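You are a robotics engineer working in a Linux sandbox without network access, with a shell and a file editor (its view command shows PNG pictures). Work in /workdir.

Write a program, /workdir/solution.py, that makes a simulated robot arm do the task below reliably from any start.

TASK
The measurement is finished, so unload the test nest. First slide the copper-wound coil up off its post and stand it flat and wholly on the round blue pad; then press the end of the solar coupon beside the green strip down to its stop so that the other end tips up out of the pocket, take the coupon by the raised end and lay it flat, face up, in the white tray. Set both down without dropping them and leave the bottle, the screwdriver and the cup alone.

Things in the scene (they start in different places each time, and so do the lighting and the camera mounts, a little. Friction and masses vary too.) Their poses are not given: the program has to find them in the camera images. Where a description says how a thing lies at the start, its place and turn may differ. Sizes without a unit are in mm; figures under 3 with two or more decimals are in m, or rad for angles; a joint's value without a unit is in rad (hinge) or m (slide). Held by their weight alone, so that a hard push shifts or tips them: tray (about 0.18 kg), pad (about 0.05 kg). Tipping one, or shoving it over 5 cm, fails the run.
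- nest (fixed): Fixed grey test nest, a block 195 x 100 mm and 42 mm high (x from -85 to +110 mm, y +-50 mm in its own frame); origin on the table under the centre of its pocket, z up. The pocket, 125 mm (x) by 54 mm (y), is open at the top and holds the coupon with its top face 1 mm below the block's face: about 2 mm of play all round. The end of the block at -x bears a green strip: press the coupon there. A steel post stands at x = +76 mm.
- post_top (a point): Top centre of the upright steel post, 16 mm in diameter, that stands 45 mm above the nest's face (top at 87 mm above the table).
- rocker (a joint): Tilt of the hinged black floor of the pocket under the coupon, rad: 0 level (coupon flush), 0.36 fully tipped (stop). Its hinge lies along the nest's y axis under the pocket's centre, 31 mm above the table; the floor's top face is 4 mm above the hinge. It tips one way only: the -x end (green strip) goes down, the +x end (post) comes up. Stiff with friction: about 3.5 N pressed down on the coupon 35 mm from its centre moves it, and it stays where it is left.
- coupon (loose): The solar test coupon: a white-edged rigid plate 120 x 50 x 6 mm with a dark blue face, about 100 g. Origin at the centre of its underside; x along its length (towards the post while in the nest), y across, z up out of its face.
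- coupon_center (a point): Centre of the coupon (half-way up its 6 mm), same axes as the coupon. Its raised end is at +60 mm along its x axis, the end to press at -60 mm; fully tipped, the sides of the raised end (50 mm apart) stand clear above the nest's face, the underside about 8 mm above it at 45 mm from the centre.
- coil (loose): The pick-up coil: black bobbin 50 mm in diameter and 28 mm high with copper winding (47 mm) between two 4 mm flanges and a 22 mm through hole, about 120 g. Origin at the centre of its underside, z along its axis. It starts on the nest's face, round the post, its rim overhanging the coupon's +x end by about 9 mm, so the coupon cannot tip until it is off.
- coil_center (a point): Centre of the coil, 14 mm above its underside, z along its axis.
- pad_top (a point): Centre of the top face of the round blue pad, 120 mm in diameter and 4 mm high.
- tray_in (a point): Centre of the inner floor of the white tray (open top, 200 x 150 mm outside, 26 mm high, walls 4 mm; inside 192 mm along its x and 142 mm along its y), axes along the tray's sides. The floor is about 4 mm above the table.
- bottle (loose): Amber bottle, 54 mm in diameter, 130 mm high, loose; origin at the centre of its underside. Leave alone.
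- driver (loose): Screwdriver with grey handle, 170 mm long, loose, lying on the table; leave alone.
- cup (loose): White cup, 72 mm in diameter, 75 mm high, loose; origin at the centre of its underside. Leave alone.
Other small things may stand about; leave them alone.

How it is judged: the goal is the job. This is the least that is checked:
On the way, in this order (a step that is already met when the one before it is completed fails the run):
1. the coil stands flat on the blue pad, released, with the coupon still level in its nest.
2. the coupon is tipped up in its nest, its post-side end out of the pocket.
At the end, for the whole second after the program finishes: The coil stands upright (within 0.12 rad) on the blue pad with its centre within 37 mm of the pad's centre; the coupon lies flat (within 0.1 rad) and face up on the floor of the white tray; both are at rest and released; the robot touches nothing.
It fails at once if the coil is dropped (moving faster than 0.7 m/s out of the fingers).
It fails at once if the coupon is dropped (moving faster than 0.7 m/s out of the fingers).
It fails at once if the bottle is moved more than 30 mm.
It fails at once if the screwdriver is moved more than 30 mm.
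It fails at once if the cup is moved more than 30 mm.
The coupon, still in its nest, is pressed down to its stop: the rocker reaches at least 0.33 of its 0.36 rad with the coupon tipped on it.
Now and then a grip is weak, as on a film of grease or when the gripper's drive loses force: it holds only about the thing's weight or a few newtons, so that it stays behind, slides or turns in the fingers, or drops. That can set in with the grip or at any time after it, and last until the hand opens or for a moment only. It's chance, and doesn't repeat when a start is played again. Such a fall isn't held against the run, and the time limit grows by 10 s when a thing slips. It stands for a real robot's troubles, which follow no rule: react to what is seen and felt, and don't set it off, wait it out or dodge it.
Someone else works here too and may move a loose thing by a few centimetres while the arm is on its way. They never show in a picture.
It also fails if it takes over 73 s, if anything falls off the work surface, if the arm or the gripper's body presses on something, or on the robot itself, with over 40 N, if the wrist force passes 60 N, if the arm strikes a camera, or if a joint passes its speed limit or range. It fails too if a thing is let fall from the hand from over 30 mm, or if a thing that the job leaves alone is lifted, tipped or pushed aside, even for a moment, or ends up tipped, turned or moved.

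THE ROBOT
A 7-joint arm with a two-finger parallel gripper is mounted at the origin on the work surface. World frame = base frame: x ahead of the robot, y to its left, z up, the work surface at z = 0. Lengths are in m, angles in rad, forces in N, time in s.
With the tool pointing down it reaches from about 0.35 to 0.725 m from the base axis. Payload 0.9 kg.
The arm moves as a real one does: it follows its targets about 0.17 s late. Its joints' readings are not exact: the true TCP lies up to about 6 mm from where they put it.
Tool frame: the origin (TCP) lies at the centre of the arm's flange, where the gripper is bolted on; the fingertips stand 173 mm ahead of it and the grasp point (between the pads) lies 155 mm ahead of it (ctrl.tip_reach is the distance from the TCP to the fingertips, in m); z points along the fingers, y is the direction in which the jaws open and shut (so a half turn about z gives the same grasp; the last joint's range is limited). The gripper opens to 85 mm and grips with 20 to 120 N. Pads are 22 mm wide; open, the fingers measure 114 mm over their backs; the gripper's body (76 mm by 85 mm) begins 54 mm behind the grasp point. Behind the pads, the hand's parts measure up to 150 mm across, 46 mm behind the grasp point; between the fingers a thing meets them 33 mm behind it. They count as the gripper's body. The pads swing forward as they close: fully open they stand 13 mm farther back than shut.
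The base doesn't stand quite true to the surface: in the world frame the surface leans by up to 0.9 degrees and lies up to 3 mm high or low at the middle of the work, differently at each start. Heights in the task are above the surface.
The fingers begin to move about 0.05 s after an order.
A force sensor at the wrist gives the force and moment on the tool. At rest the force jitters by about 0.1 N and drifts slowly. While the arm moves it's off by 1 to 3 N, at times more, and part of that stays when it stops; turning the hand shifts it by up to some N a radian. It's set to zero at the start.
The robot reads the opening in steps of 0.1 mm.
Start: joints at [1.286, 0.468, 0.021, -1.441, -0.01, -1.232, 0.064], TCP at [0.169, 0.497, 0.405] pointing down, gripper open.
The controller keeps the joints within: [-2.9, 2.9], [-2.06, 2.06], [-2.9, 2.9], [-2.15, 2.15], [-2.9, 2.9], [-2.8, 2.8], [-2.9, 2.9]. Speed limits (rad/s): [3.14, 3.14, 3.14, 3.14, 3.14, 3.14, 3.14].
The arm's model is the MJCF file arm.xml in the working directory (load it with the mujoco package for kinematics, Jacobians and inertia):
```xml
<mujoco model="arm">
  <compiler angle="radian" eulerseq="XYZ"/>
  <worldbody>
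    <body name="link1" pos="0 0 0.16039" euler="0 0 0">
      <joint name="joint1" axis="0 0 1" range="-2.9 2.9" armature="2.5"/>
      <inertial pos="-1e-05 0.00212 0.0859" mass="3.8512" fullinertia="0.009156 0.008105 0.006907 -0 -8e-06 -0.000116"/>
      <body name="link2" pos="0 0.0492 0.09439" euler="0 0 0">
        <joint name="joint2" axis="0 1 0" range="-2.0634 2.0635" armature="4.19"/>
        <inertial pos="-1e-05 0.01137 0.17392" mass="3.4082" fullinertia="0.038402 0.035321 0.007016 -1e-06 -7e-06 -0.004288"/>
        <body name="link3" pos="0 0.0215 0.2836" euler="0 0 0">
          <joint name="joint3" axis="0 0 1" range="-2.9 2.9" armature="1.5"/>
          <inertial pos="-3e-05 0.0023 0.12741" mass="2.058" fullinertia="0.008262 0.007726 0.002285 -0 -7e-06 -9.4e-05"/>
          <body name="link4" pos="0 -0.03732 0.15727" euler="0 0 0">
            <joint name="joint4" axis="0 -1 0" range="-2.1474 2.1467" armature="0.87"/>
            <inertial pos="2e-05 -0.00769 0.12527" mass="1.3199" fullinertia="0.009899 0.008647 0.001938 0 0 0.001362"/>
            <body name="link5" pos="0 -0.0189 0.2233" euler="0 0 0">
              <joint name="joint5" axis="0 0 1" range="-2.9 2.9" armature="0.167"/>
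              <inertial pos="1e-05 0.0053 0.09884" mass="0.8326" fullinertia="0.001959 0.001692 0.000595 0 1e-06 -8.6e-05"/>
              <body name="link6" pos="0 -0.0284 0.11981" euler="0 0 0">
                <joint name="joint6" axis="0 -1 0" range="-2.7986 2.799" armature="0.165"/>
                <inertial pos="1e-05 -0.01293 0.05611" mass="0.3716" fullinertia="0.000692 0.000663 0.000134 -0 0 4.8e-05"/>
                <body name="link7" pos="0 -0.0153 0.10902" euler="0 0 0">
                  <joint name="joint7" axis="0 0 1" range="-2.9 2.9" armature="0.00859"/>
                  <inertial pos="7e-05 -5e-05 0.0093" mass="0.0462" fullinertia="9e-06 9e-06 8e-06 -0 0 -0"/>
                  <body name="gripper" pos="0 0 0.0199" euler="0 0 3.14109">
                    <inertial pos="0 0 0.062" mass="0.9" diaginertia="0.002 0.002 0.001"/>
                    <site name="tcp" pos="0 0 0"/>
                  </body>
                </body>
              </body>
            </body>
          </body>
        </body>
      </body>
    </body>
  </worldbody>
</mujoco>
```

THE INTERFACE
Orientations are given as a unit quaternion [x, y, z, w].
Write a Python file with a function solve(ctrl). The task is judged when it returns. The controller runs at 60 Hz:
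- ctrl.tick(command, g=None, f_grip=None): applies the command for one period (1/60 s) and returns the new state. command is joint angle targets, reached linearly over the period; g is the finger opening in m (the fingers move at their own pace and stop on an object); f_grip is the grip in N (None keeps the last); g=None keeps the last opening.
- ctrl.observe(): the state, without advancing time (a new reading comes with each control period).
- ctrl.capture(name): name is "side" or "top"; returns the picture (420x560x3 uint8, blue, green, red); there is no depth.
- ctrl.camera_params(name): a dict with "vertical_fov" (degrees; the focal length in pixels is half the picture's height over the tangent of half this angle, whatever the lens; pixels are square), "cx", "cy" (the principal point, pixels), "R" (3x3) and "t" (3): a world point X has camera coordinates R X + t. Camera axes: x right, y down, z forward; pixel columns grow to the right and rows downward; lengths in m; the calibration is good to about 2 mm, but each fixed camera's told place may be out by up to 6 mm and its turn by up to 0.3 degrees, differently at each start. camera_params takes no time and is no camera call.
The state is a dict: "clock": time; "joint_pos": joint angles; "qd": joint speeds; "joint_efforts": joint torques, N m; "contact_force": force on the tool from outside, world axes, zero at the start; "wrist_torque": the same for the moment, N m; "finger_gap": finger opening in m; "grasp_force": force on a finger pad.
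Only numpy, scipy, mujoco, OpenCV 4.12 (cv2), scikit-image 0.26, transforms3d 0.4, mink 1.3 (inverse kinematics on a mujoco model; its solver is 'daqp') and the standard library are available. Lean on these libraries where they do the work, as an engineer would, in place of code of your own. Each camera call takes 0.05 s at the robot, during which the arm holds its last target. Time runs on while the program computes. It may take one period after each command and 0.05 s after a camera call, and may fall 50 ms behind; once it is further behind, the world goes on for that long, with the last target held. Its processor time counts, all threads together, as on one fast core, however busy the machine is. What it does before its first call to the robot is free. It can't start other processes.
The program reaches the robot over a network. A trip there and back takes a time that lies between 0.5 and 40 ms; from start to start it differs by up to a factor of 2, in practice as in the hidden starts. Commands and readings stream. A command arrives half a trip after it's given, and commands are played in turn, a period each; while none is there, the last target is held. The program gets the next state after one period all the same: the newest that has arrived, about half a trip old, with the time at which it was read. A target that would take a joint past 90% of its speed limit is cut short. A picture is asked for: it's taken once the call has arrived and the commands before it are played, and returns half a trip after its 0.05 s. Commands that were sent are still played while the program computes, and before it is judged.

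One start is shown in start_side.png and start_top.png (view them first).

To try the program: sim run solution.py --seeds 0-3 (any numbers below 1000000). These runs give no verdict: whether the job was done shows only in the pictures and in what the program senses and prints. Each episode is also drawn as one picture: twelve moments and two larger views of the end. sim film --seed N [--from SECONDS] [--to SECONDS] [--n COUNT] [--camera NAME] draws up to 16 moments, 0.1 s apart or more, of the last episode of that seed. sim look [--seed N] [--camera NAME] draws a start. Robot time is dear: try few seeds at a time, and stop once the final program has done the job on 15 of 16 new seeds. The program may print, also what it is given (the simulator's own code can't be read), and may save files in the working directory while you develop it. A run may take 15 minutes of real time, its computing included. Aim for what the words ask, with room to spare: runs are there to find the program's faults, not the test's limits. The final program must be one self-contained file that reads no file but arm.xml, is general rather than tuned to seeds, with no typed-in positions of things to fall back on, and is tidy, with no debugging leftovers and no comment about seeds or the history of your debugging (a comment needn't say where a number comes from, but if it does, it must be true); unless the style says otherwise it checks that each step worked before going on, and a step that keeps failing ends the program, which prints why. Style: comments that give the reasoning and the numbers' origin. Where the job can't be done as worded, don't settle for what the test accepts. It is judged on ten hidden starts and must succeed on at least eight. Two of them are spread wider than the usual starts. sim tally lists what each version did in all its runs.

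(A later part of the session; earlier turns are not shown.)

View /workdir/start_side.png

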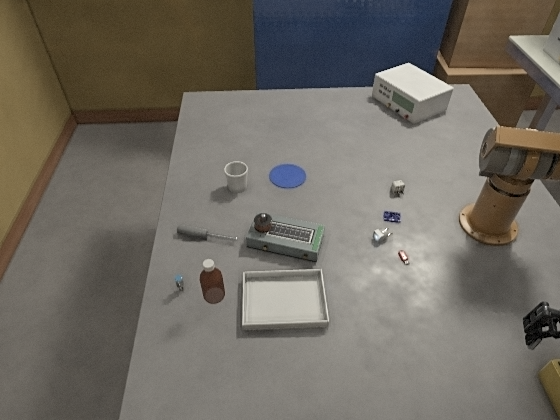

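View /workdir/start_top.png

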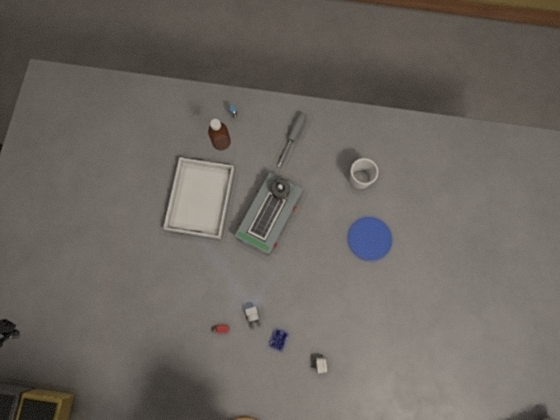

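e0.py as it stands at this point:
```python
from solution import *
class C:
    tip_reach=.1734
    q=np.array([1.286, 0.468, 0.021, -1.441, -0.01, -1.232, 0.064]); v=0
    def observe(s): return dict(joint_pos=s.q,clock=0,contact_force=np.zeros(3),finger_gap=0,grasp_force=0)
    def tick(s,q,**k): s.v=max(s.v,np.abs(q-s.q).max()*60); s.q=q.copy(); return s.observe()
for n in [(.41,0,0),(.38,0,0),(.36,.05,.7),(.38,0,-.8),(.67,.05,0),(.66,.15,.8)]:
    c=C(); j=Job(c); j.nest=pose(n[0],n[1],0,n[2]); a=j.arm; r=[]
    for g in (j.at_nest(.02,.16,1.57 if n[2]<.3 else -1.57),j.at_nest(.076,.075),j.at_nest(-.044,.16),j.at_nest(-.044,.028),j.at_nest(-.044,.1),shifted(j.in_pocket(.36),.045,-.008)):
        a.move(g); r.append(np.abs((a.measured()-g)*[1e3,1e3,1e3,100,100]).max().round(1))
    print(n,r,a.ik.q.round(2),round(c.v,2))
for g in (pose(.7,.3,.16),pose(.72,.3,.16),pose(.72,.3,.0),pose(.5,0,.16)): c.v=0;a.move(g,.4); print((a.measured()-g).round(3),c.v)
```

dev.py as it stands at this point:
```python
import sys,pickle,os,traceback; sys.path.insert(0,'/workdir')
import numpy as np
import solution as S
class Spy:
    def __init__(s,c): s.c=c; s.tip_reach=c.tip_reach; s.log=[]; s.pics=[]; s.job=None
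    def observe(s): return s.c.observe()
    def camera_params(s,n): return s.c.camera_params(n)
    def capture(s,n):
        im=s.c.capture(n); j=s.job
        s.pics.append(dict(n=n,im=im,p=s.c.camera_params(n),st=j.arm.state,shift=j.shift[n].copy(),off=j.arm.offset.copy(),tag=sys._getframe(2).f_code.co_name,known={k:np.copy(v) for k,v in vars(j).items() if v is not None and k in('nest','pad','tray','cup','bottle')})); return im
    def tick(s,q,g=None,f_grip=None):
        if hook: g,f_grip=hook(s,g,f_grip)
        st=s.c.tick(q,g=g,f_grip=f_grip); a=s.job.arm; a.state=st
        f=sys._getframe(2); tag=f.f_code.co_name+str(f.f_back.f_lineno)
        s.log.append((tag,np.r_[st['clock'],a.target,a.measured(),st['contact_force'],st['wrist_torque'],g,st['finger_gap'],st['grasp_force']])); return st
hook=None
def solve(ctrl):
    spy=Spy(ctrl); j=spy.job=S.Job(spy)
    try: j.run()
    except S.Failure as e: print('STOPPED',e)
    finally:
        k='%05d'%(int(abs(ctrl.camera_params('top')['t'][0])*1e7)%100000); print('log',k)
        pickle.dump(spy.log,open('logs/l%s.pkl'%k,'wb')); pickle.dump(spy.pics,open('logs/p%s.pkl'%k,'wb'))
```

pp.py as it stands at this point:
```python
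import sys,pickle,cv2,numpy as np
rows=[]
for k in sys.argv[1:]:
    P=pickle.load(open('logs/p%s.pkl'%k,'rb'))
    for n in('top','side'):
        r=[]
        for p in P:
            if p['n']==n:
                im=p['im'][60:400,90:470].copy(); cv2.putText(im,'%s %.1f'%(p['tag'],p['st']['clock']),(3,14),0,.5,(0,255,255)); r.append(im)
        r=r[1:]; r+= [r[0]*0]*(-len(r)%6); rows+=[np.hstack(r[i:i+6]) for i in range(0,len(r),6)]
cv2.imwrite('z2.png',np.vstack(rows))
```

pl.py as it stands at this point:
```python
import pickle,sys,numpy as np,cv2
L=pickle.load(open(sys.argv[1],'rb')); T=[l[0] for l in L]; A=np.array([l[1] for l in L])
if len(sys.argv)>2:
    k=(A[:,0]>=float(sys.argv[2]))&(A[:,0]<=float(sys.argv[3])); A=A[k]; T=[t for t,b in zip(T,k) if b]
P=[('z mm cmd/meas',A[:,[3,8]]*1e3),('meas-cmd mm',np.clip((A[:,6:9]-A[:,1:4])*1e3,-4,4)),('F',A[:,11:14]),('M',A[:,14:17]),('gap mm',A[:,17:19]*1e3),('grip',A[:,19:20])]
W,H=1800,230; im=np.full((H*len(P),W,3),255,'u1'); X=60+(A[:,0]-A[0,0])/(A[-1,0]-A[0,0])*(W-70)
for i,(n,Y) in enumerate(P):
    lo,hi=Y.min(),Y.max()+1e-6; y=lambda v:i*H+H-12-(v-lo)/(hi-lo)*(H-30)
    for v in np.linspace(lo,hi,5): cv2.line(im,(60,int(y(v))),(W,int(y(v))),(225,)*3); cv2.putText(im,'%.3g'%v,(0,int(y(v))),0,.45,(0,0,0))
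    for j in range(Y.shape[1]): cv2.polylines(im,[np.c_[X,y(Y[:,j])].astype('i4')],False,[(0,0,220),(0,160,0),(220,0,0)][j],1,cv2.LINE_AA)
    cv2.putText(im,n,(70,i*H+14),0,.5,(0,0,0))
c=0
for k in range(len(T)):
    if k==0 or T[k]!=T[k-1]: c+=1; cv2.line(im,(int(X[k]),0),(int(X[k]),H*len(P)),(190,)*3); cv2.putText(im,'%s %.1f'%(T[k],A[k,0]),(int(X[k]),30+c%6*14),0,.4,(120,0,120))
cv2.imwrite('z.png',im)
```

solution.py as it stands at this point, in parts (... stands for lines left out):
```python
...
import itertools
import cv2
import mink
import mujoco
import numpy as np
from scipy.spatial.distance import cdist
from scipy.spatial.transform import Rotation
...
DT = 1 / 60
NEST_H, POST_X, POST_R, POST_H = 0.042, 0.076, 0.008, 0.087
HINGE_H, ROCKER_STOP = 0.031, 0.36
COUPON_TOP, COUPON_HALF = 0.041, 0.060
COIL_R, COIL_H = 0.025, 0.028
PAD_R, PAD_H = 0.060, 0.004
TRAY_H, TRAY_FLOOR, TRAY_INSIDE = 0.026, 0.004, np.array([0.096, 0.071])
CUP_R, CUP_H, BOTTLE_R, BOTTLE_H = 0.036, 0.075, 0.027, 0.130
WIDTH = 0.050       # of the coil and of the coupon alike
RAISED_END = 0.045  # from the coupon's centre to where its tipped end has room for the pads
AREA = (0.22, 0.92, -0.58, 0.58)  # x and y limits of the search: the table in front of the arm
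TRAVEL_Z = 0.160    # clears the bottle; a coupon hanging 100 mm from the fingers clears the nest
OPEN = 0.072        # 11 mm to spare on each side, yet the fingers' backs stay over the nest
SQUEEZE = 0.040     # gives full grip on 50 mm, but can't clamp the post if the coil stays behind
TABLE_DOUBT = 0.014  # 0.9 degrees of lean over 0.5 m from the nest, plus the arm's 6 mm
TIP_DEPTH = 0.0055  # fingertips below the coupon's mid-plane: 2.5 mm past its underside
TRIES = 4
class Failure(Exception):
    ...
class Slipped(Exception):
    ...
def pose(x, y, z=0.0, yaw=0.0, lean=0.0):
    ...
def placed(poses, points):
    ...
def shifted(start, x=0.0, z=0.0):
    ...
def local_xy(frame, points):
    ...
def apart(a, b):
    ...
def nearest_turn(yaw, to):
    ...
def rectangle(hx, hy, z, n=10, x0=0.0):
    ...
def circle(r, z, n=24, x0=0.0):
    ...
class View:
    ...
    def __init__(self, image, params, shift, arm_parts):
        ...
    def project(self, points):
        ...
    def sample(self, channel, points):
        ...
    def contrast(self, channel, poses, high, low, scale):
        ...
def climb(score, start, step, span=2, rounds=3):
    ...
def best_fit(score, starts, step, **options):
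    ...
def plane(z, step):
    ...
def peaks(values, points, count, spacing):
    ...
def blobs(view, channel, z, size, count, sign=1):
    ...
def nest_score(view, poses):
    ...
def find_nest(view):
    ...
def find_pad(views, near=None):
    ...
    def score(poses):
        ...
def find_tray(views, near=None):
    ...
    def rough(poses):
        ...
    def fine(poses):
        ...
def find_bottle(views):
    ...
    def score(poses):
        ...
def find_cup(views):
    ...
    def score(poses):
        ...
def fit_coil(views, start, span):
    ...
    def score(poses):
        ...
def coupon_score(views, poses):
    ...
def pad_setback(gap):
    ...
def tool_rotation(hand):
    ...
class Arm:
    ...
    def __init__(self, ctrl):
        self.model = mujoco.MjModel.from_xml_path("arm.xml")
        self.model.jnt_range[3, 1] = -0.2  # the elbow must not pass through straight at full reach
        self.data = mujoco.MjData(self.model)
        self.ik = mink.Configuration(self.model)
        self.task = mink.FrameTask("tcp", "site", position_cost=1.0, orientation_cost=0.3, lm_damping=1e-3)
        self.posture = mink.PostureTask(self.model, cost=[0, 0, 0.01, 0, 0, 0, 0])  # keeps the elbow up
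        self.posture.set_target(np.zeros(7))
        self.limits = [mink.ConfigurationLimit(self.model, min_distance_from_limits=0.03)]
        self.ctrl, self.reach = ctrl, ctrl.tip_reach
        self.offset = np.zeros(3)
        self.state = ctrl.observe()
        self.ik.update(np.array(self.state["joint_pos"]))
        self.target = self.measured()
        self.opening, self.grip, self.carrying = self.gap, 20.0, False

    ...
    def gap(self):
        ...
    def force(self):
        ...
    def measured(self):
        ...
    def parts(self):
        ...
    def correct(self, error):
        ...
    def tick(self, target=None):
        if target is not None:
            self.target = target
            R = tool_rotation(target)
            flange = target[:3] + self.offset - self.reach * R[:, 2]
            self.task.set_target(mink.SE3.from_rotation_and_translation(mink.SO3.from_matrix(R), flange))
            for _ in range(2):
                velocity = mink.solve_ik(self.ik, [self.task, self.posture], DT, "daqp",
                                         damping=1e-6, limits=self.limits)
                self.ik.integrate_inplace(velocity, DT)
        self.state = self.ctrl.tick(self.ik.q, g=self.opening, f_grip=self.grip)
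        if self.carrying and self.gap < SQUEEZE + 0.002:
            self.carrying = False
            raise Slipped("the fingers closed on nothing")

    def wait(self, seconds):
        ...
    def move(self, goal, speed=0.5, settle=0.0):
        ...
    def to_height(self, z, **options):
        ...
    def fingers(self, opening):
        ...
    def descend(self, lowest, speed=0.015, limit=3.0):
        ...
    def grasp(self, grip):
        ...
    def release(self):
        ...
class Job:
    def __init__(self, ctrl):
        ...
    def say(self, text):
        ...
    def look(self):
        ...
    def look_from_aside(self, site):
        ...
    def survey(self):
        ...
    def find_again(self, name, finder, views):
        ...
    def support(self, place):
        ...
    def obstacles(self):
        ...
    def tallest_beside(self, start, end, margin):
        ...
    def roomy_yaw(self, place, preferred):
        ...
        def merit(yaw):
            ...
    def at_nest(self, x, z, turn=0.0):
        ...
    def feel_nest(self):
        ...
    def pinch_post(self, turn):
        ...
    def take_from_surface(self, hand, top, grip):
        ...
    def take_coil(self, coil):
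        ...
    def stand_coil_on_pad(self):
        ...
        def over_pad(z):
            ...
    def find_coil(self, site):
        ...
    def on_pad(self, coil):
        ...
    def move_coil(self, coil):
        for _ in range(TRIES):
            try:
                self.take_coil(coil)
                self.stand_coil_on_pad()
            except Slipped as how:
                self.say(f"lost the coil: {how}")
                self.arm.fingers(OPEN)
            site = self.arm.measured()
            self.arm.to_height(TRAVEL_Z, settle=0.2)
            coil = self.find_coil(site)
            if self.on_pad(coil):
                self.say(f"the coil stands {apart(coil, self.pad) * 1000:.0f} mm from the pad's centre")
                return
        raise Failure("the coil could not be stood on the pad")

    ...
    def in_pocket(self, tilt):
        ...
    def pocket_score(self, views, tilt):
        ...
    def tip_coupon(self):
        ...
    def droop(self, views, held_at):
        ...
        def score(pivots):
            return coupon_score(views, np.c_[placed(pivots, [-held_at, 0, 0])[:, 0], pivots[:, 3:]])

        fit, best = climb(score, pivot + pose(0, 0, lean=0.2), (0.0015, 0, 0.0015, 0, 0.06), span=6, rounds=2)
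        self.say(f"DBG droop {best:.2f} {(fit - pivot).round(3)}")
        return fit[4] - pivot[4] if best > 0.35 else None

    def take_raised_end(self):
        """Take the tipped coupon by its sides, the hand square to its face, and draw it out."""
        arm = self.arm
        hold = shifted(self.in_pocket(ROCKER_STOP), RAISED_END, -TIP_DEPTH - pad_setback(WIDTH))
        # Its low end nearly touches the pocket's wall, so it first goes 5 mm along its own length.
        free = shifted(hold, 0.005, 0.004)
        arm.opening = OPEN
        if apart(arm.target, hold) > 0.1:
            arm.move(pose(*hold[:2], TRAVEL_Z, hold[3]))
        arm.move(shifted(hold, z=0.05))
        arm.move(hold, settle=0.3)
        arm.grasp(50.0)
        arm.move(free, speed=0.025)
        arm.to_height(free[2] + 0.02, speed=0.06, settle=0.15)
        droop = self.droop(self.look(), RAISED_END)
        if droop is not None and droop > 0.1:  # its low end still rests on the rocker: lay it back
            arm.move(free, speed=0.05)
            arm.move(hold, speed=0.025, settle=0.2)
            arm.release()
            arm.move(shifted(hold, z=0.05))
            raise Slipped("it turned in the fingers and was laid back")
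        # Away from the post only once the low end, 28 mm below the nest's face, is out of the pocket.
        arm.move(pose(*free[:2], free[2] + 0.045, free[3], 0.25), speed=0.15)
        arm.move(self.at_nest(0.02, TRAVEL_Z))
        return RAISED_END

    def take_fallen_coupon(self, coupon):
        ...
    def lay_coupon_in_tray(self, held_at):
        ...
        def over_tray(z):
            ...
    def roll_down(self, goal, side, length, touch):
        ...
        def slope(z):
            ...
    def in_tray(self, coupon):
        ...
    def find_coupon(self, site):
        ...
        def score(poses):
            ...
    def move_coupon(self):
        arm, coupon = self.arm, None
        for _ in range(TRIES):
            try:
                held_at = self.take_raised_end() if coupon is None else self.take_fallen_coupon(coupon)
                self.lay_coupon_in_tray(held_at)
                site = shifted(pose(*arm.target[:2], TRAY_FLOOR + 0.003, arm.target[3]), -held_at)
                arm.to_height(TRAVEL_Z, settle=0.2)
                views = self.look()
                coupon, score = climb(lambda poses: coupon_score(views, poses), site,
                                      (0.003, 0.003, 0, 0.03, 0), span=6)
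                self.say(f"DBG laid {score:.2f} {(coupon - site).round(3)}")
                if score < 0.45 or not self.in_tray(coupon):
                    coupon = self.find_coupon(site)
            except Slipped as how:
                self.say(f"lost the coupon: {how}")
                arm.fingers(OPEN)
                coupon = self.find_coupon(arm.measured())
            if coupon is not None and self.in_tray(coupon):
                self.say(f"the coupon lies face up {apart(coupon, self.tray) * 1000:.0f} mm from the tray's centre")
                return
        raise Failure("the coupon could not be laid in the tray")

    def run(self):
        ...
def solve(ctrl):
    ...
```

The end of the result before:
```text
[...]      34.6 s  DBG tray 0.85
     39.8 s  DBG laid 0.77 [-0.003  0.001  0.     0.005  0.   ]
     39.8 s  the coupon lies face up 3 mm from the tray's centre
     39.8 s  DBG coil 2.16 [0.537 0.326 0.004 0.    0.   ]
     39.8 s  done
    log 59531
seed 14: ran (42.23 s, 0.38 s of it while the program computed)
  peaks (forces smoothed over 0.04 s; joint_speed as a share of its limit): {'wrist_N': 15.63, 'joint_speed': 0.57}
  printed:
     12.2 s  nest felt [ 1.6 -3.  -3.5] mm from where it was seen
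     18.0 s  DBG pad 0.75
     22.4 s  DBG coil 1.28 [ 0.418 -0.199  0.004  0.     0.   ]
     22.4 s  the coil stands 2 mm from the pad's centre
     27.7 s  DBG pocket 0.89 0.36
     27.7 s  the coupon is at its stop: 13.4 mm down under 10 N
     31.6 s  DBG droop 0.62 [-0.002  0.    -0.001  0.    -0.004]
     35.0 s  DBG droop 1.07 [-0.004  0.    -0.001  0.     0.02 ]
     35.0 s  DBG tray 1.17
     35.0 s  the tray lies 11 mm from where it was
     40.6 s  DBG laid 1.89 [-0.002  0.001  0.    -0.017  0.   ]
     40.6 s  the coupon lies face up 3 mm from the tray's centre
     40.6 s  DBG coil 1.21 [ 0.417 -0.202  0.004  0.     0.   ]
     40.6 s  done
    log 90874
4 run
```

```bash
cd /workdir; python - <<'E'
s=open('solution.py').read()
s=s.replace('''        self.limits = [mink.ConfigurationLimit(self.model, min_distance_from_limits=0.03)]
''','''        self.limits = [mink.ConfigurationLimit(self.model, min_distance_from_limits=0.03),
                       mink.VelocityLimit(self.model, {f"joint{i}": 2.5 for i in range(1, 8)})]
''')
s=s.replace('''        self.model.jnt_range[3, 1] = -0.2  # the elbow must not pass through straight at full reach
''','')
s=s.replace('''            flange = target[:3] + self.offset - self.reach * R[:, 2]
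''','''            # Beyond full stretch the solver would thrash, so such a target is drawn in towards the base.
            wrist = target[:3] + self.offset - (self.reach + WRIST_TO_FLANGE) * R[:, 2]
            radius = np.sqrt(STRETCH ** 2 - (wrist[2] - SHOULDER_H) ** 2)
            wrist[:2] *= min(1, radius / np.hypot(*wrist[:2]))
            flange = wrist + WRIST_TO_FLANGE * R[:, 2]
''')
s=s.replace('''[self.task, self.posture], DT, "daqp"''','''[self.task, self.posture], DT / 2, "daqp"''').replace("integrate_inplace(velocity, DT)","integrate_inplace(velocity, DT / 2)")
s=s.replace('''
AREA =''','''
# From arm.xml; the stretch is from shoulder to wrist with the elbow 0.3 rad short of straight.
SHOULDER_H, WRIST_TO_FLANGE, STRETCH = 0.255, 0.129, 0.775

AREA =''')
s=s.replace("def take_raised_end(self):","def take_raised_end(self, may_lay_back):").replace("if droop is not None and droop > 0.1:  # its","if may_lay_back and droop is not None and droop > 0.1:  # its")
s=s.replace('''        for _ in range(TRIES):
            try:
                held_at = self.take_raised_end() if coupon is None else self.take_fallen_coupon(coupon)''','''        for attempt in range(TRIES):
            try:
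                if coupon is None:
                    held_at = self.take_raised_end(may_lay_back=attempt < 2)
                else:
                    held_at = self.take_fallen_coupon(coupon)''')
open('solution.py','w').write(s)
E
python e0.py; cat > inj.py <<'E'
import sys; sys.path.insert(0,'/workdir')
import dev, json
PLAN=json.load(open('/workdir/plan.json'))
def solve(ctrl):
    k='%05d'%(int(abs(ctrl.camera_params('top')['t'][0])*1e7)%100000); todo=list(PLAN.get(k,[])); st=dict(t0=None,g=None,t1=None)
    def hook(s,g,f):
        a=s.job.arm; t=a.state['clock']
        if not todo: return g,f
        thing,delay,force,dur=todo[0]
        if not a.carrying or (thing=='coil')!=(a.grip==30):
            if st['g']: todo.pop(0)
            st.update(t0=None,g=None,t1=None); return g,f
        st['t0']=st['t0'] or t
        if t-st['t0']<delay: return g,f
        if st['g'] is None: st['g']=a.gap; print('INJECT',round(t,1),todo[0])
        if force==0: st['g']=.052; st['t1']=st['t1'] or t
        gf=a.state['grasp_force']
        if force and gf>force: st['g']+=min(.00012,gf*3e-6)
        elif not st['t1']: st['t1']=t
        if st['t1'] and t-st['t1']>dur: todo.pop(0); st.update(t0=None,g=None,t1=None); return g,f
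        return st['g'],f
    dev.hook=hook; dev.solve(ctrl)
E
echo '{"06072":[["coil",0.0,0,0.9],["coupon",3.0,2.5,0.5]],"22755":[["coil",2.5,0,0.3],["coupon",0,2.5,2]],"68495":[["coupon",4.9,0,0.3]],"70610":[["coupon",3.0,2.5,30]]}' > plan.json; sim run inj.py --seeds 4-7 | grep -v drawn
```

```text
(0.41, 0, 0) [np.float64(0.0), np.float64(0.0), np.float64(0.0), np.float64(0.2), np.float64(0.0), np.float64(0.2)] [ 0.25  0.55 -0.25 -2.12  0.71 -0.17 -0.63] 1.97
(0.38, 0, 0) [np.float64(0.0), np.float64(0.0), np.float64(0.0), np.float64(0.5), np.float64(0.4), np.float64(0.8)] [ 0.44  0.62 -0.57 -2.12  1.26 -0.33 -1.16] 2.48
(0.36, 0.05, 0.7) [np.float64(0.0), np.float64(0.0), np.float64(0.1), np.float64(0.6), np.float64(0.5), np.float64(1.1)] [ 0.51  0.65 -0.65 -2.12  1.34 -0.61 -1.87] 2.46
(0.38, 0, -0.8) [np.float64(0.0), np.float64(0.0), np.float64(0.0), np.float64(0.3), np.float64(0.2), np.float64(0.3)] [ 0.68  0.72 -0.64 -2.12  0.45 -0.23  0.58] 1.86
(0.67, 0.05, 0) [np.float64(0.0), np.float64(0.0), np.float64(0.0), np.float64(0.0), np.float64(0.0), np.float64(0.0)] [ 0.13  0.87 -0.   -1.37 -0.09 -0.54  0.2 ] 1.97
(0.66, 0.15, 0.8) [np.float64(0.0), np.float64(0.0), np.float64(0.0), np.float64(0.0), np.float64(0.0), np.float64(0.0)] [ 0.21  0.9   0.   -1.26  0.31 -0.71 -0.79] 1.94
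[-0.014 -0.006 -0.    -0.     0.   ] 2.500000000000001
[-0.031 -0.013 -0.    -0.     0.   ] 0.05968829124236463
[-0.006 -0.002 -0.    -0.    -0.   ] 0.44504722780030814
[-0. -0.  0. -0. -0.] 1.4654220156459474
seed 4: ran (72.55 s, 6.97 s of it while the program computed)
  peaks (forces smoothed over 0.04 s; joint_speed as a share of its limit): {'wrist_N': 23.51, 'joint_speed': 0.57}
  printed:
     11.2 s  nest felt [3.  3.9 0.3] mm from where it was seen
    INJECT 13.0 ['coil', 0.0, 0, 0.9]
     14.0 s  lost the coil: the fingers closed on nothing
     15.1 s  DBG coil 1.12 [0.562 0.039 0.042 0.    0.   ]
     20.5 s  DBG pad 0.66
     24.9 s  DBG coil 1.10 [ 0.482 -0.273  0.004  0.     0.   ]
     24.9 s  the coil stands 3 mm from the pad's centre
     30.3 s  DBG pocket 0.85 0.19
     30.3 s  the coupon is at its stop: 12.4 mm down under 10 N
     34.2 s  DBG droop 0.65 [-0.003  0.    -0.004  0.    -0.016]
    INJECT 35.9 ['coupon', 3.0, 2.5, 0.5]
     36.5 s  DBG droop 0.13 [ 0.     0.    -0.01   0.     0.056]
     36.5 s  DBG tray 1.21
     37.0 s  lost the coupon: the fingers closed on nothing
     39.5 s  DBG tray 1.72
     39.5 s  DBG coupon [ 0.476  0.037  0.045 -0.066  0.   ] 0.71 [ 0.476  0.037  0.038 -0.084 -0.008] 0.99 0.60 0.74
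     46.3 s  lost the coupon: there was nothing between the fingers
     49.2 s  DBG tray 1.78
     49.2 s  DBG coupon [ 0.477  0.037  0.045 -0.059  0.   ] 0.64 [ 0.476  0.036  0.039 -0.096 -0.012] 0.93 0.56 0.72
     56.5 s  lost the coupon: there was nothing between the fingers
     59.3 s  DBG tray 1.78
     59.3 s  DBG coupon [ 0.476  0.037  0.045 -0.064  0.   ] 0.67 [ 0.476  0.037  0.039 -0.086  0.   ] 0.96 0.54 0.73
     66.7 s  lost the coupon: there was nothing between the fingers
     69.5 s  DBG tray 1.78
     69.5 s  DBG coupon [ 0.477  0.037  0.045 -0.059  0.   ] 0.67 [ 0.476  0.036  0.039 -0.093 -0.008] 0.92 0.59 0.70
    STOPPED the coupon could not be laid in the tray
    log 06072
seed 5: ran (67.05 s, 1.9 s of it while the program computed)
  peaks (forces smoothed over 0.04 s; joint_speed as a share of its limit): {'wrist_N': 16.06, 'joint_speed': 0.57}
  printed:
     12.1 s  nest felt [ 1.3  3.3 -4.4] mm from where it was seen
    INJECT 16.4 ['coil', 2.5, 0, 0.3]
     16.8 s  lost the coil: the fingers closed on nothing
     18.1 s  DBG coil -0.12 [0.518 0.321 0.004 0.    0.   ]
     20.4 s  DBG coil [2.24, 1.65, 0.57, 1.16, 0.26, 0.33, 0.34, 0.3, -0.12, 0.39] [0.565 0.222 0.    0.    0.   ]
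     30.8 s  DBG pad 1.02
     35.0 s  DBG coil 2.17 [0.518 0.318 0.004 0.    0.   ]
     35.0 s  the coil stands 3 mm from the pad's centre
     40.6 s  DBG pocket 0.90 0.24
     40.6 s  the coupon is at its stop: 13.0 mm down under 10 N
    INJECT 43.2 ['coupon', 0, 2.5, 2]
     44.5 s  DBG droop 0.59 [-0.001  0.    -0.006  0.     0.164]
     47.1 s  lost the coupon: it turned in the fingers and was laid back
     49.9 s  DBG tray 1.20
     49.9 s  DBG coupon [ 0.585  0.009  0.045 -0.023  0.   ] 1.43 [ 0.588  0.01   0.036 -0.016  0.339] 1.98 1.91 1.12
     57.0 s  DBG droop 0.73 [ 0.     0.    -0.005  0.    -0.04 ]
     60.0 s  DBG droop 0.49 [-0.002  0.    -0.005  0.    -0.04 ]
     60.0 s  DBG tray 0.71
     65.4 s  DBG laid 0.78 [-0.002  0.007  0.     0.     0.   ]
     65.4 s  the coupon lies face up 7 mm from the tray's centre
     65.4 s  DBG coil 2.33 [0.518 0.317 0.004 0.    0.   ]
     65.4 s  done
    log 22755
seed 6: ran (40.47 s, 1.87 s of it while the program computed)
  peaks (forces smoothed over 0.04 s; joint_speed as a share of its limit): {'wrist_N': 17.21, 'joint_speed': 0.57}
  printed:
     11.3 s  nest felt [1.1 3.8 0.3] mm from where it was seen
     16.6 s  DBG pad 1.25
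     21.1 s  DBG coil 2.15 [0.569 0.401 0.004 0.    0.   ]
     21.1 s  the coil stands 4 mm from the pad's centre
     26.6 s  DBG pocket 1.33 0.58
     26.6 s  the coupon is at its stop: 12.1 mm down under 11 N
     30.4 s  DBG droop 0.69 [-0.004  0.    -0.004  0.    -0.004]
     33.9 s  DBG droop 0.38 [-0.008  0.     0.001  0.    -0.016]
     33.9 s  DBG tray 0.90
    INJECT 34.1 ['coupon', 4.9, 0, 0.3]
     34.6 s  lost the coupon: the fingers closed on nothing
     37.4 s  DBG tray 1.13
     37.4 s  DBG coupon [ 0.365 -0.363  0.007  0.363  0.   ] 0.81 [ 0.365 -0.36   0.016  0.349 -0.046] 0.81 0.17 0.38
     37.4 s  the coupon lies face up 16 mm from the tray's centre
     37.4 s  DBG coil 1.95 [0.571 0.4   0.004 0.    0.   ]
     37.4 s  done
    log 68495
seed 7: ran (46.35 s, 1.72 s of it while the program computed)
  peaks (forces smoothed over 0.04 s; joint_speed as a share of its limit): {'wrist_N': 20.35, 'joint_speed': 0.57}
  printed:
     11.8 s  nest felt [ 0.6  2.3 -2.6] mm from where it was seen
     16.2 s  DBG pad 0.62
     20.8 s  DBG coil 1.08 [ 0.563 -0.185  0.004  0.     0.   ]
     20.8 s  the coil stands 2 mm from the pad's centre
     26.1 s  DBG pocket 0.79 0.26
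     26.1 s  the coupon is at its stop: 13.5 mm down under 11 N
     30.0 s  DBG droop 0.62 [-0.001  0.    -0.002  0.    -0.016]
    INJECT 31.7 ['coupon', 3.0, 2.5, 30]
     33.3 s  DBG droop 0.26 [-0.01   0.    -0.01   0.     0.164]
     33.3 s  DBG tray 1.45
     41.2 s  DBG laid 0.08 [ 0.018 -0.012  0.    -0.018  0.   ]
     43.5 s  DBG tray 1.72
     43.5 s  DBG coupon [0.543 0.283 0.003 0.02  0.   ] 0.75 [0.543 0.283 0.005 0.019 0.012] 0.79 0.24 0.38
    STOPPED the coupon is not to be seen face up anywhere
    log 70610
4 run
```

```bash
cd /workdir; python pp.py 06072 70610; sim film --seed 7 --from 31.8 --to 41 --n 12; sim film --seed 4 --from 36 --to 38 --n 8; python pl.py logs/l70610.pkl 29 42
```

View /workdir/z2.png

View /workdir/z.png

```text
picture: /workdir/pics/part_1_7.png
picture: /workdir/pics/part_2_4.png
```

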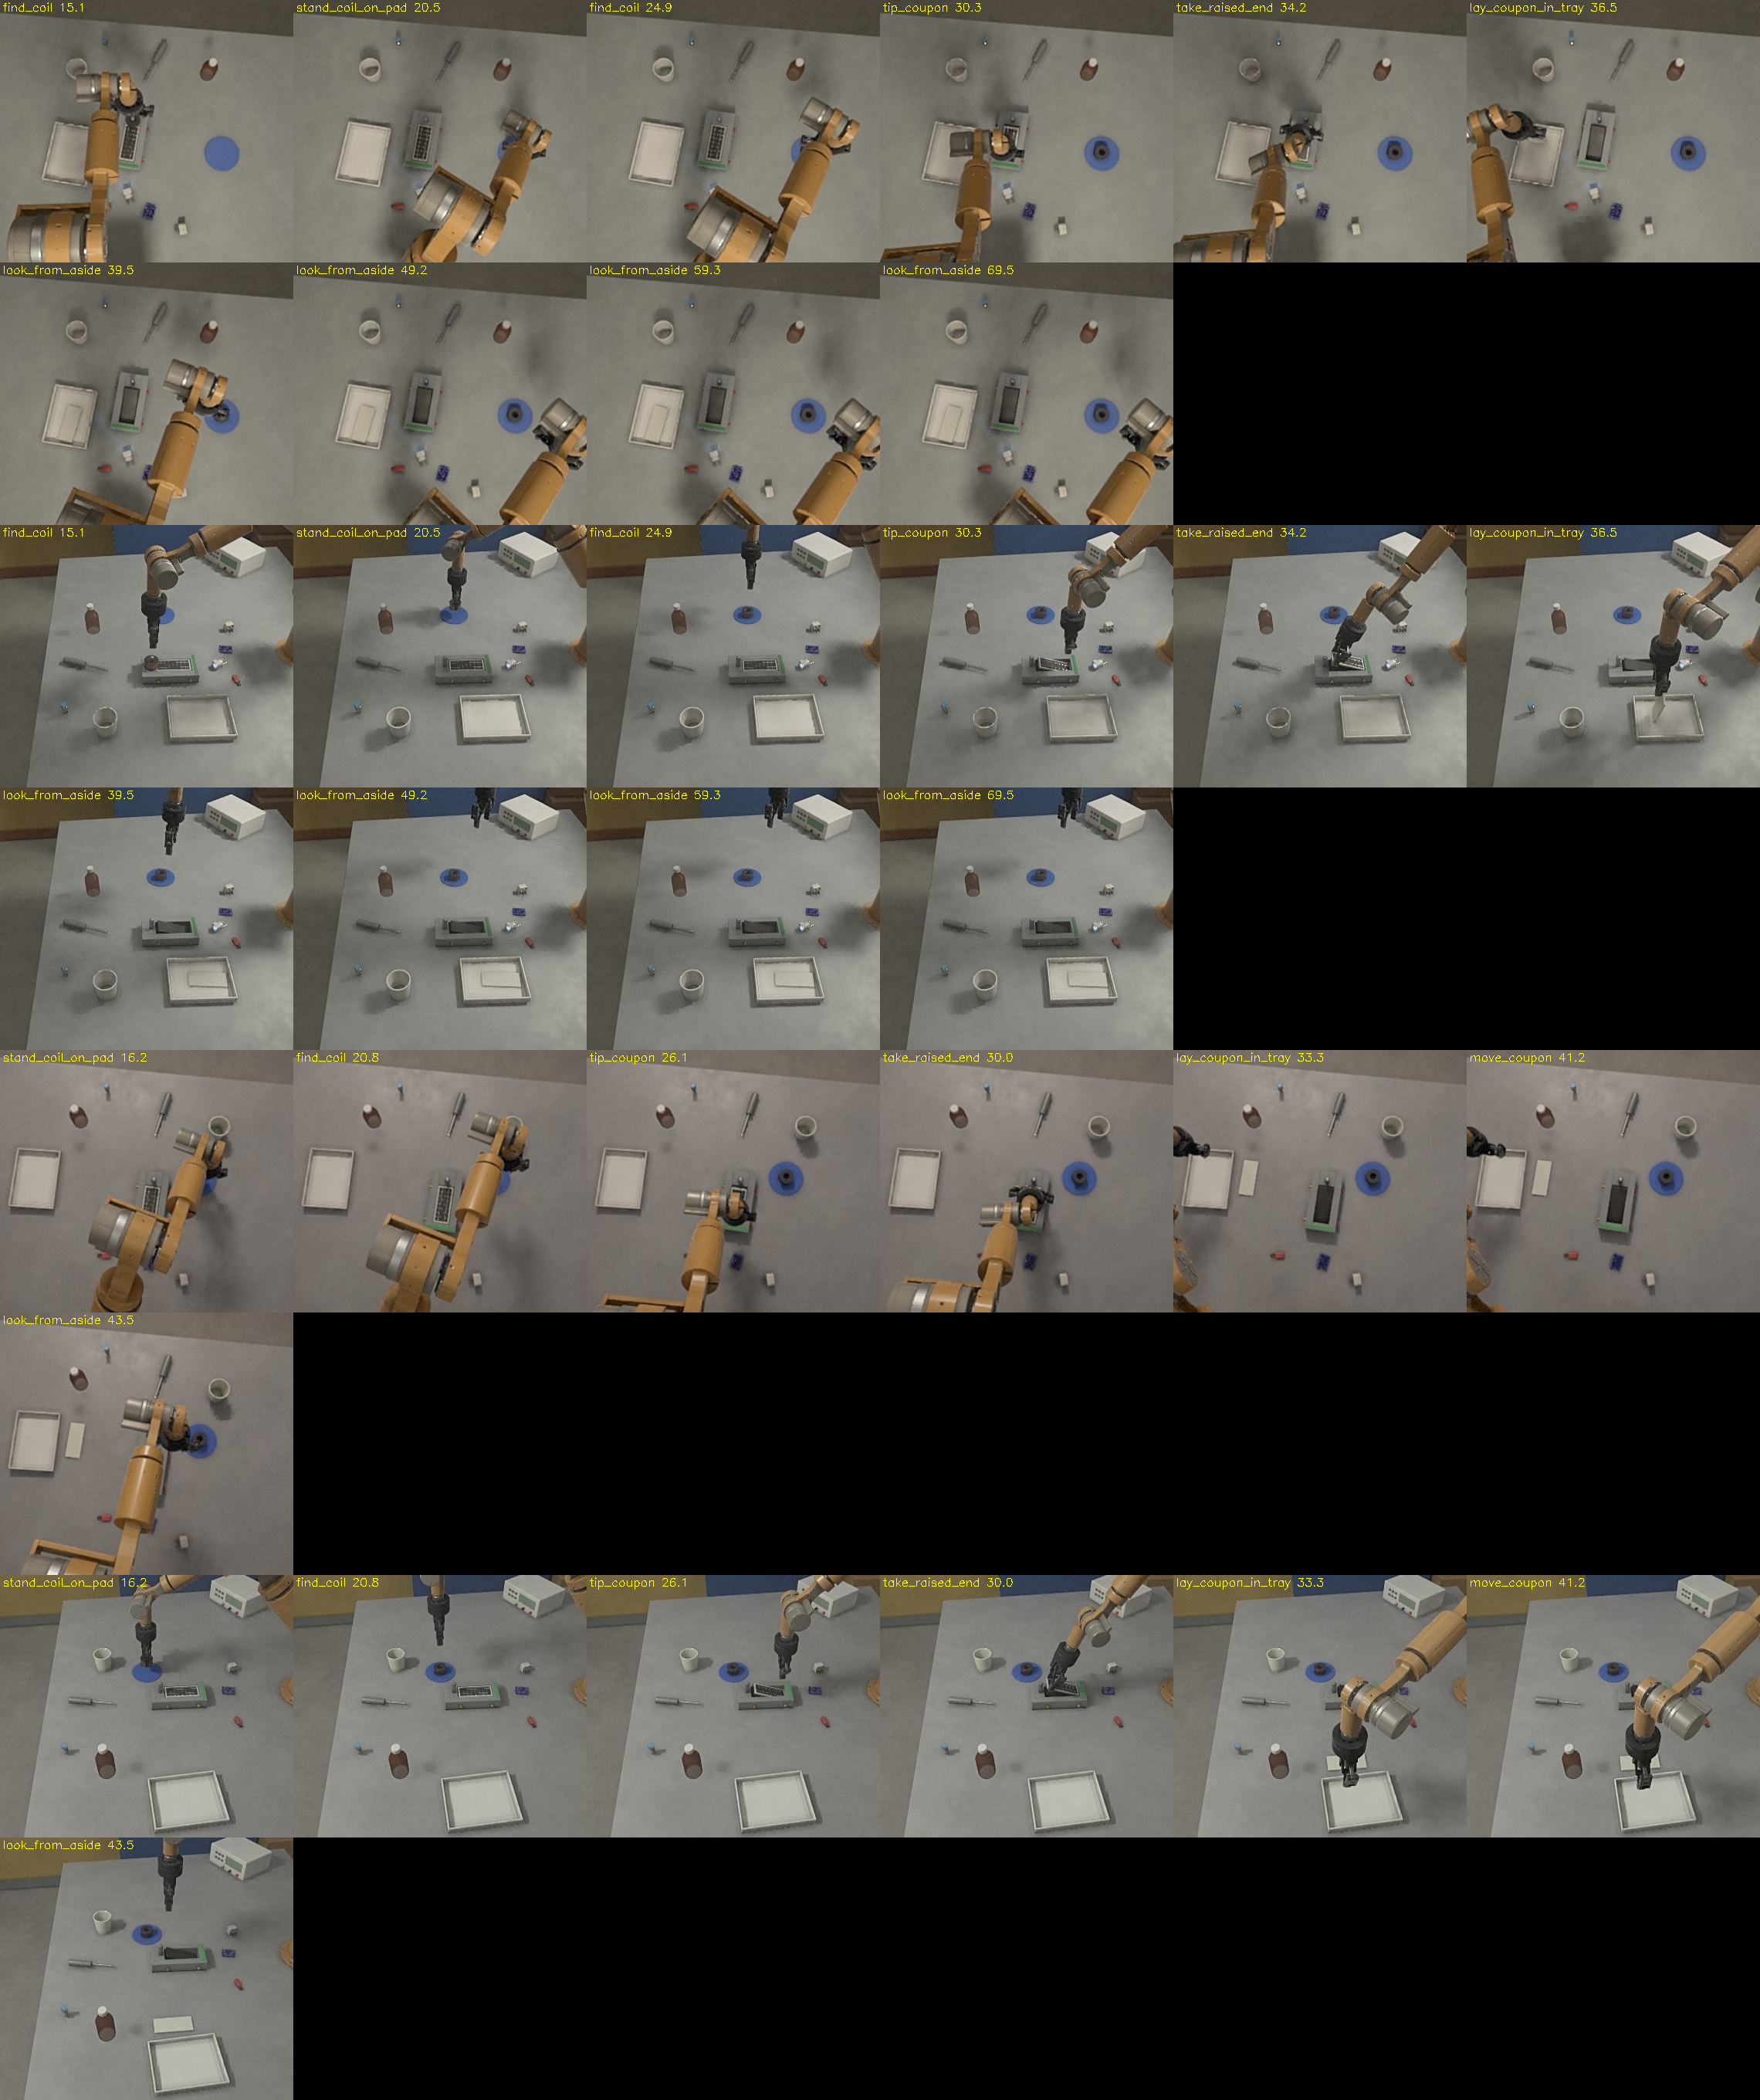

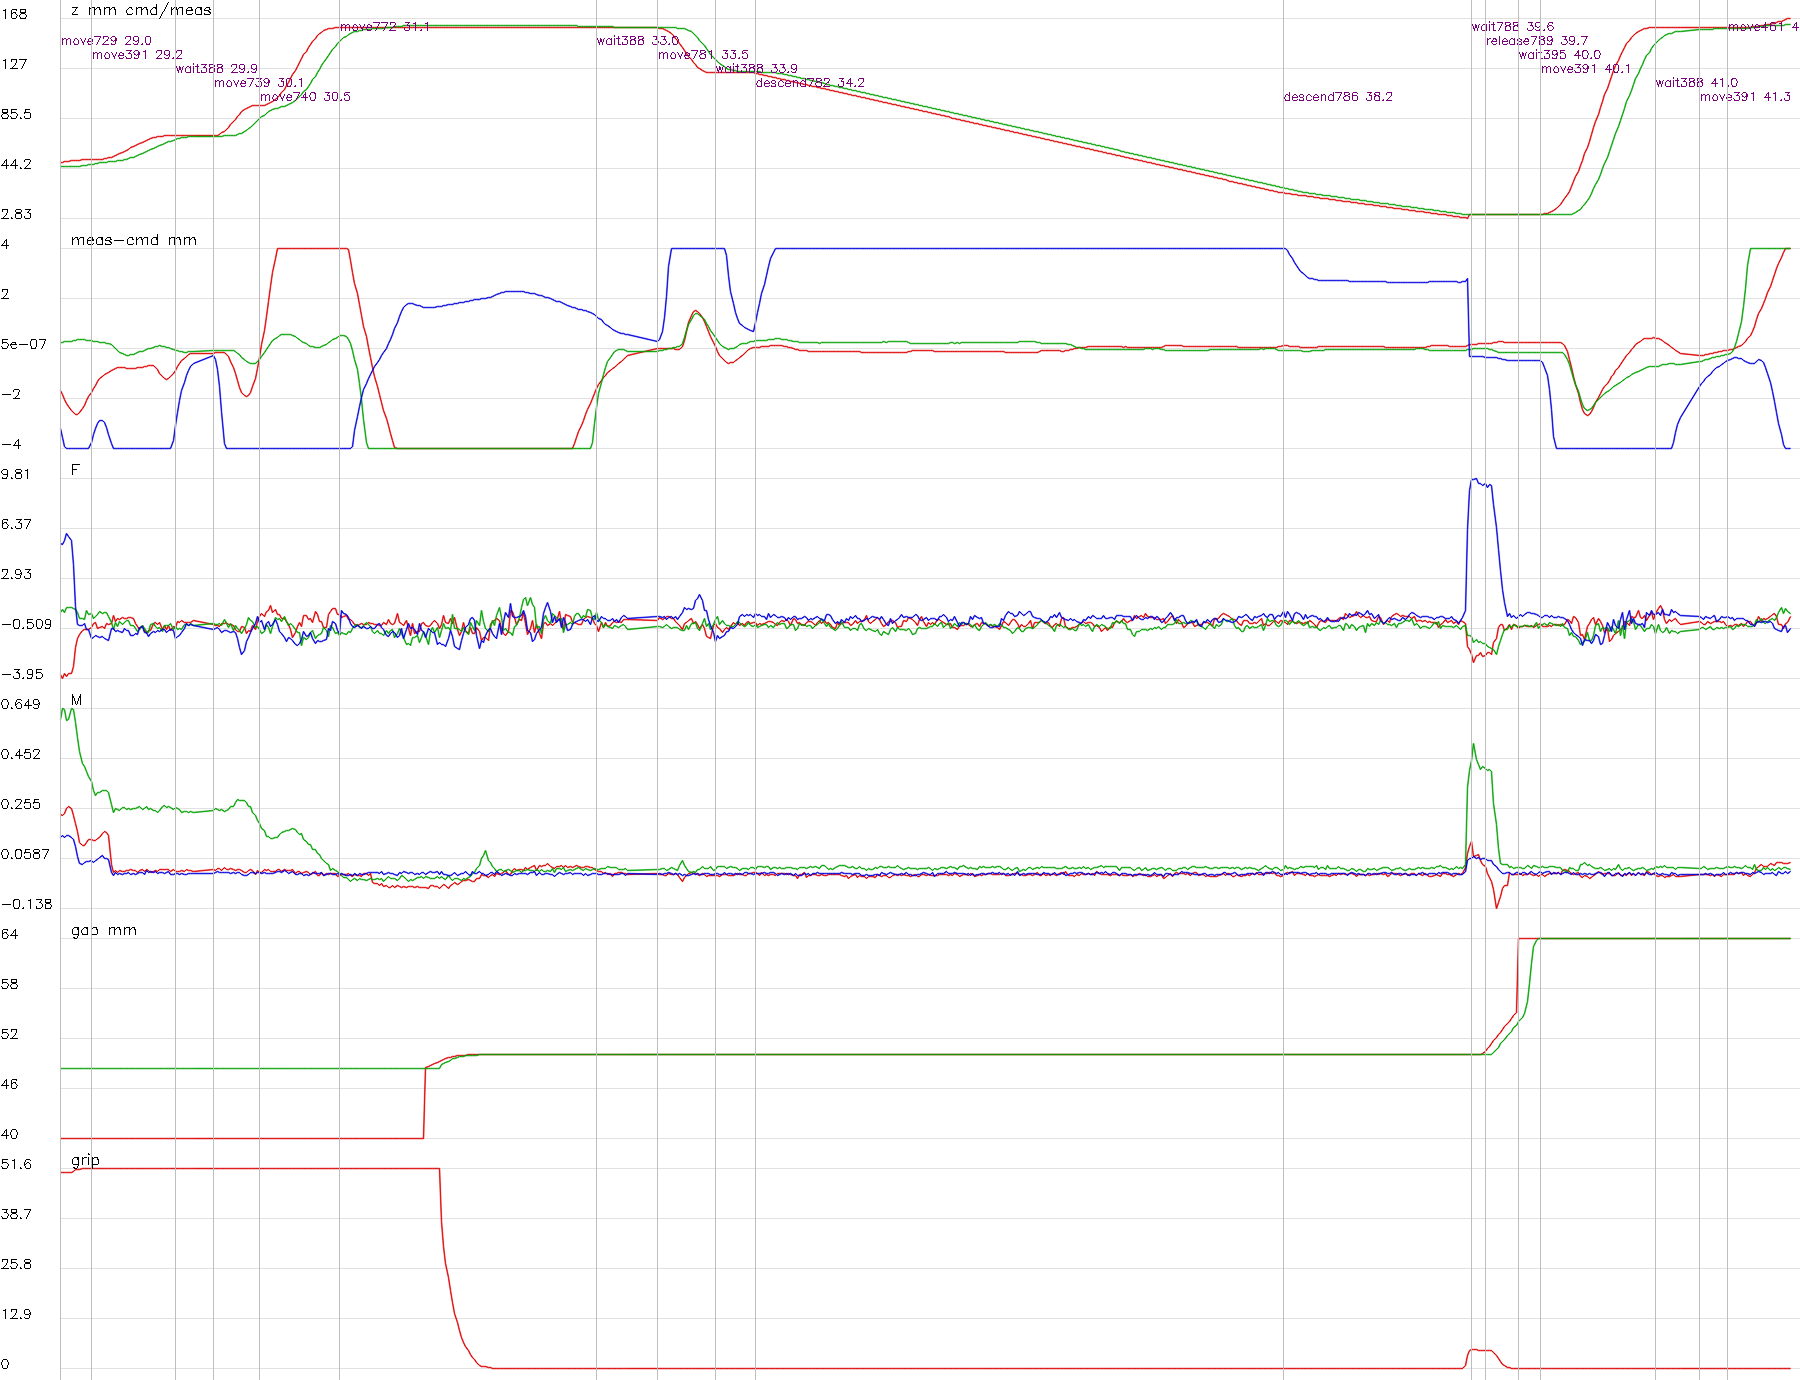

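```bash
cd /workdir; cat > t4.py <<'E'
from solution import *
import pickle,glob
def views_of(P,i):
    class C:
        tip_reach=.1734
        observe=lambda s:P[i]['st']
    a=Arm(C()); a.offset=P[i]['off']
    return [View(p['im'],p['p'],p['shift'],a.parts()) for p in P[i:i+2]],a
def job_of(P,i):
    vs,a=views_of(P,i); j=Job(a.ctrl); j.arm=a; vars(j).update(P[i]['known']); return j,vs
p,n=rectangle(.0575,.023,.003,n=12); p,n=np.r_[p[:24],p[24::2]],np.r_[n[:24],n[24::2]]
def parts(vs,q): return np.array([[v.contrast('light',q,p,p-.005*n,.5)[0],v.contrast('light',q,p,p+.005*n,.5)[0],v.sample('light',placed(q,p))[1].mean()] for v in vs]).round(2).tolist()
if __name__=='__main__':
  for k in '06072 22755 68495 70610 89055 80190 59531 90874'.split():
    P=pickle.load(open(f'logs/p{k}.pkl','rb'))
    for i in range(2,len(P),2):
        t=P[i]['tag']
        if t in('tip_coupon','look_from_aside','move_coupon'):
            j,vs=job_of(P,i); f=lambda q:coupon_score(vs,q)
            q,s=climb(f,j.in_pocket(.36),(.002,.002,0,.015,0)); q2,s2=climb(f,j.in_pocket(0),(.004,.004,0.002,.015,0))
            print(k,t,P[i]['st']['clock'],'tipped',parts(vs,q),'level',parts(vs,q2))
    if k in('70610','68495'): q=pose(.543,.283,.005,.019) if k=='70610' else pose(.365,-.363,.007,.363); j,vs=job_of(P,[i for i in range(0,len(P),2) if P[i]['tag']=='look_from_aside'][0]); print('  >>',parts(vs,q))
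  L=np.array([l[1] for l in pickle.load(open('logs/l70610.pkl','rb'))]); k=(L[:,0]>31.7)&(L[:,0]<32.3); print(np.c_[L[k,17]*1e3,L[k,19]].round(2).T)
E
python t4.py
```

```text
06072 tip_coupon 30.2833 tipped [[0.03999999910593033, 0.07000000029802322, 0.10999999940395355], [0.6499999761581421, 0.3499999940395355, 1.0]] level [[0.05999999865889549, -0.009999999776482582, 0.1899999976158142], [0.4699999988079071, 0.18000000715255737, 1.0]]
06072 look_from_aside 39.4667 tipped [[0.4399999976158142, 0.15000000596046448, 1.0], [0.18000000715255737, -0.18000000715255737, 1.0]] level [[0.44999998807907104, 0.14000000059604645, 1.0], [0.3700000047683716, 0.18000000715255737, 1.0]]
06072 look_from_aside 49.1917 tipped [[0.4000000059604645, 0.11999999731779099, 1.0], [0.1899999976158142, -0.18000000715255737, 1.0]] level [[0.44999998807907104, 0.12999999523162842, 1.0], [0.36000001430511475, 0.12999999523162842, 1.0]]
06072 look_from_aside 59.3167 tipped [[0.44999998807907104, -0.019999999552965164, 1.0], [0.11999999731779099, -0.0, 1.0]] level [[0.4300000071525574, 0.2199999988079071, 1.0], [0.3700000047683716, 0.1899999976158142, 1.0]]
06072 look_from_aside 69.5167 tipped [[0.41999998688697815, 0.12999999523162842, 1.0], [0.1899999976158142, -0.15000000596046448, 1.0]] level [[0.46000000834465027, 0.12999999523162842, 1.0], [0.36000001430511475, 0.09000000357627869, 1.0]]
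22755 look_from_aside 20.4417 tipped [[0.8299999833106995, 0.6299999952316284, 1.0], [0.03999999910593033, -0.23000000417232513, 1.0]] level [[0.8799999952316284, 0.6200000047683716, 1.0], [0.8799999952316284, 0.6000000238418579, 1.0]]
22755 tip_coupon 40.6 tipped [[0.0, 0.0, 0.0], [0.7300000190734863, 0.4300000071525574, 1.0]] level [[0.0, 0.0, 0.0], [0.38999998569488525, 0.1599999964237213, 1.0]]
22755 look_from_aside 49.8583 tipped [[0.8399999737739563, 0.4699999988079071, 1.0], [0.699999988079071, 0.4699999988079071, 1.0]] level [[0.8600000143051147, 0.44999998807907104, 1.0], [0.30000001192092896, 0.12999999523162842, 1.0]]
22755 move_coupon 65.4417 tipped [[0.41999998688697815, 0.09000000357627869, 1.0], [0.3700000047683716, -0.20999999344348907, 1.0]] level [[0.36000001430511475, 0.1599999964237213, 1.0], [0.49000000953674316, 0.15000000596046448, 1.0]]
68495 tip_coupon 26.5583 tipped [[0.30000001192092896, 0.2800000011920929, 0.4000000059604645], [0.75, 0.44999998807907104, 1.0]] level [[0.30000001192092896, 0.28999999165534973, 0.38999998569488525], [0.38999998569488525, 0.20000000298023224, 1.0]]
68495 look_from_aside 37.3833 tipped [[-0.0, 0.11999999731779099, 0.33000001311302185], [0.03999999910593033, 0.25, 1.0]] level [[0.3100000023841858, -0.009999999776482582, 0.4300000071525574], [0.44999998807907104, 0.15000000596046448, 1.0]]
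  >> [[0.800000011920929, -0.0, 1.0], [0.0, 0.0, 0.0]]
70610 tip_coupon 26.1167 tipped [[0.0, 0.0, 0.0], [0.6800000071525574, 0.30000001192092896, 1.0]] level [[0.0, 0.0, 0.0], [0.3499999940395355, -0.10999999940395355, 1.0]]
70610 move_coupon 41.175 tipped [[0.41999998688697815, 0.10999999940395355, 1.0], [0.0, 0.0, 0.0]] level [[0.46000000834465027, 0.09000000357627869, 1.0], [0.0, 0.0, 0.0]]
70610 look_from_aside 43.55 tipped [[0.0, 0.0, 0.0], [0.28999999165534973, -0.10000000149011612, 1.0]] level [[0.0, 0.0, 0.0], [0.44999998807907104, -0.029999999329447746, 1.0]]
  >> [[0.36000001430511475, 0.03999999910593033, 1.0], [0.3799999952316284, 0.019999999552965164, 1.0]]
89055 tip_coupon 27.05 tipped [[0.029999999329447746, 0.09000000357627869, 0.10999999940395355], [0.6000000238418579, 0.4099999964237213, 1.0]] level [[0.0, 0.019999999552965164, 0.019999999552965164], [0.49000000953674316, -0.10999999940395355, 1.0]]
89055 move_coupon 38.9 tipped [[0.4000000059604645, -0.03999999910593033, 1.0], [0.0, 0.0, 0.0]] level [[0.4300000071525574, 0.11999999731779099, 1.0], [0.0, 0.0, 0.0]]
80190 tip_coupon 27.6 tipped [[0.11999999731779099, 0.14000000059604645, 0.1899999976158142], [0.800000011920929, 0.38999998569488525, 1.0]] level [[0.07000000029802322, 0.07999999821186066, 0.27000001072883606], [0.5899999737739563, -0.10000000149011612, 1.0]]
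80190 move_coupon 39.0917 tipped [[0.41999998688697815, 0.029999999329447746, 1.0], [0.3199999928474426, -0.14000000059604645, 1.0]] level [[0.38999998569488525, 0.18000000715255737, 1.0], [0.49000000953674316, 0.11999999731779099, 1.0]]
59531 tip_coupon 27.3333 tipped [[0.0, 0.0, 0.0], [0.7699999809265137, 0.33000001311302185, 1.0]] level [[0.0, 0.0, 0.0], [0.4300000071525574, 0.18000000715255737, 1.0]]
59531 move_coupon 39.8333 tipped [[0.38999998569488525, 0.07999999821186066, 1.0], [0.38999998569488525, -0.23999999463558197, 1.0]] level [[0.4099999964237213, 0.10999999940395355, 1.0], [0.5299999713897705, -0.05000000074505806, 1.0]]
90874 tip_coupon 27.7333 tipped [[0.0, 0.0, 0.0], [0.7400000095367432, 0.38999998569488525, 1.0]] level [[0.0, 0.0, 0.0], [0.4099999964237213, 0.18000000715255737, 1.0]]
90874 move_coupon 40.65 tipped [[0.4300000071525574, 0.009999999776482582, 1.0], [0.30000001192092896, -0.18000000715255737, 1.0]] level [[0.4399999976158142, 0.019999999552965164, 1.0], [0.4699999988079071, 0.07000000029802322, 1.0]]
[[40.   40.   48.49 48.61 48.73 48.85 48.97 49.09 49.21 49.33 49.45 49.54
  49.62 49.69 49.75 49.8  49.84 49.88 49.91 49.93 49.95 49.97 49.98 49.99
  50.   50.   50.   50.   50.   50.   50.   50.   50.   50.   50.  ]
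 [51.57 51.57 51.58 51.58 51.58 51.58 51.58 51.58 51.58 37.79 31.29 27.02
  23.43 20.03 16.81 14.02 11.64  9.63  7.96  6.6   5.51  4.52  3.48  2.61
   2.07  1.51  0.75  0.41  0.32  0.47  0.13  0.12  0.    0.    0.  ]]
```

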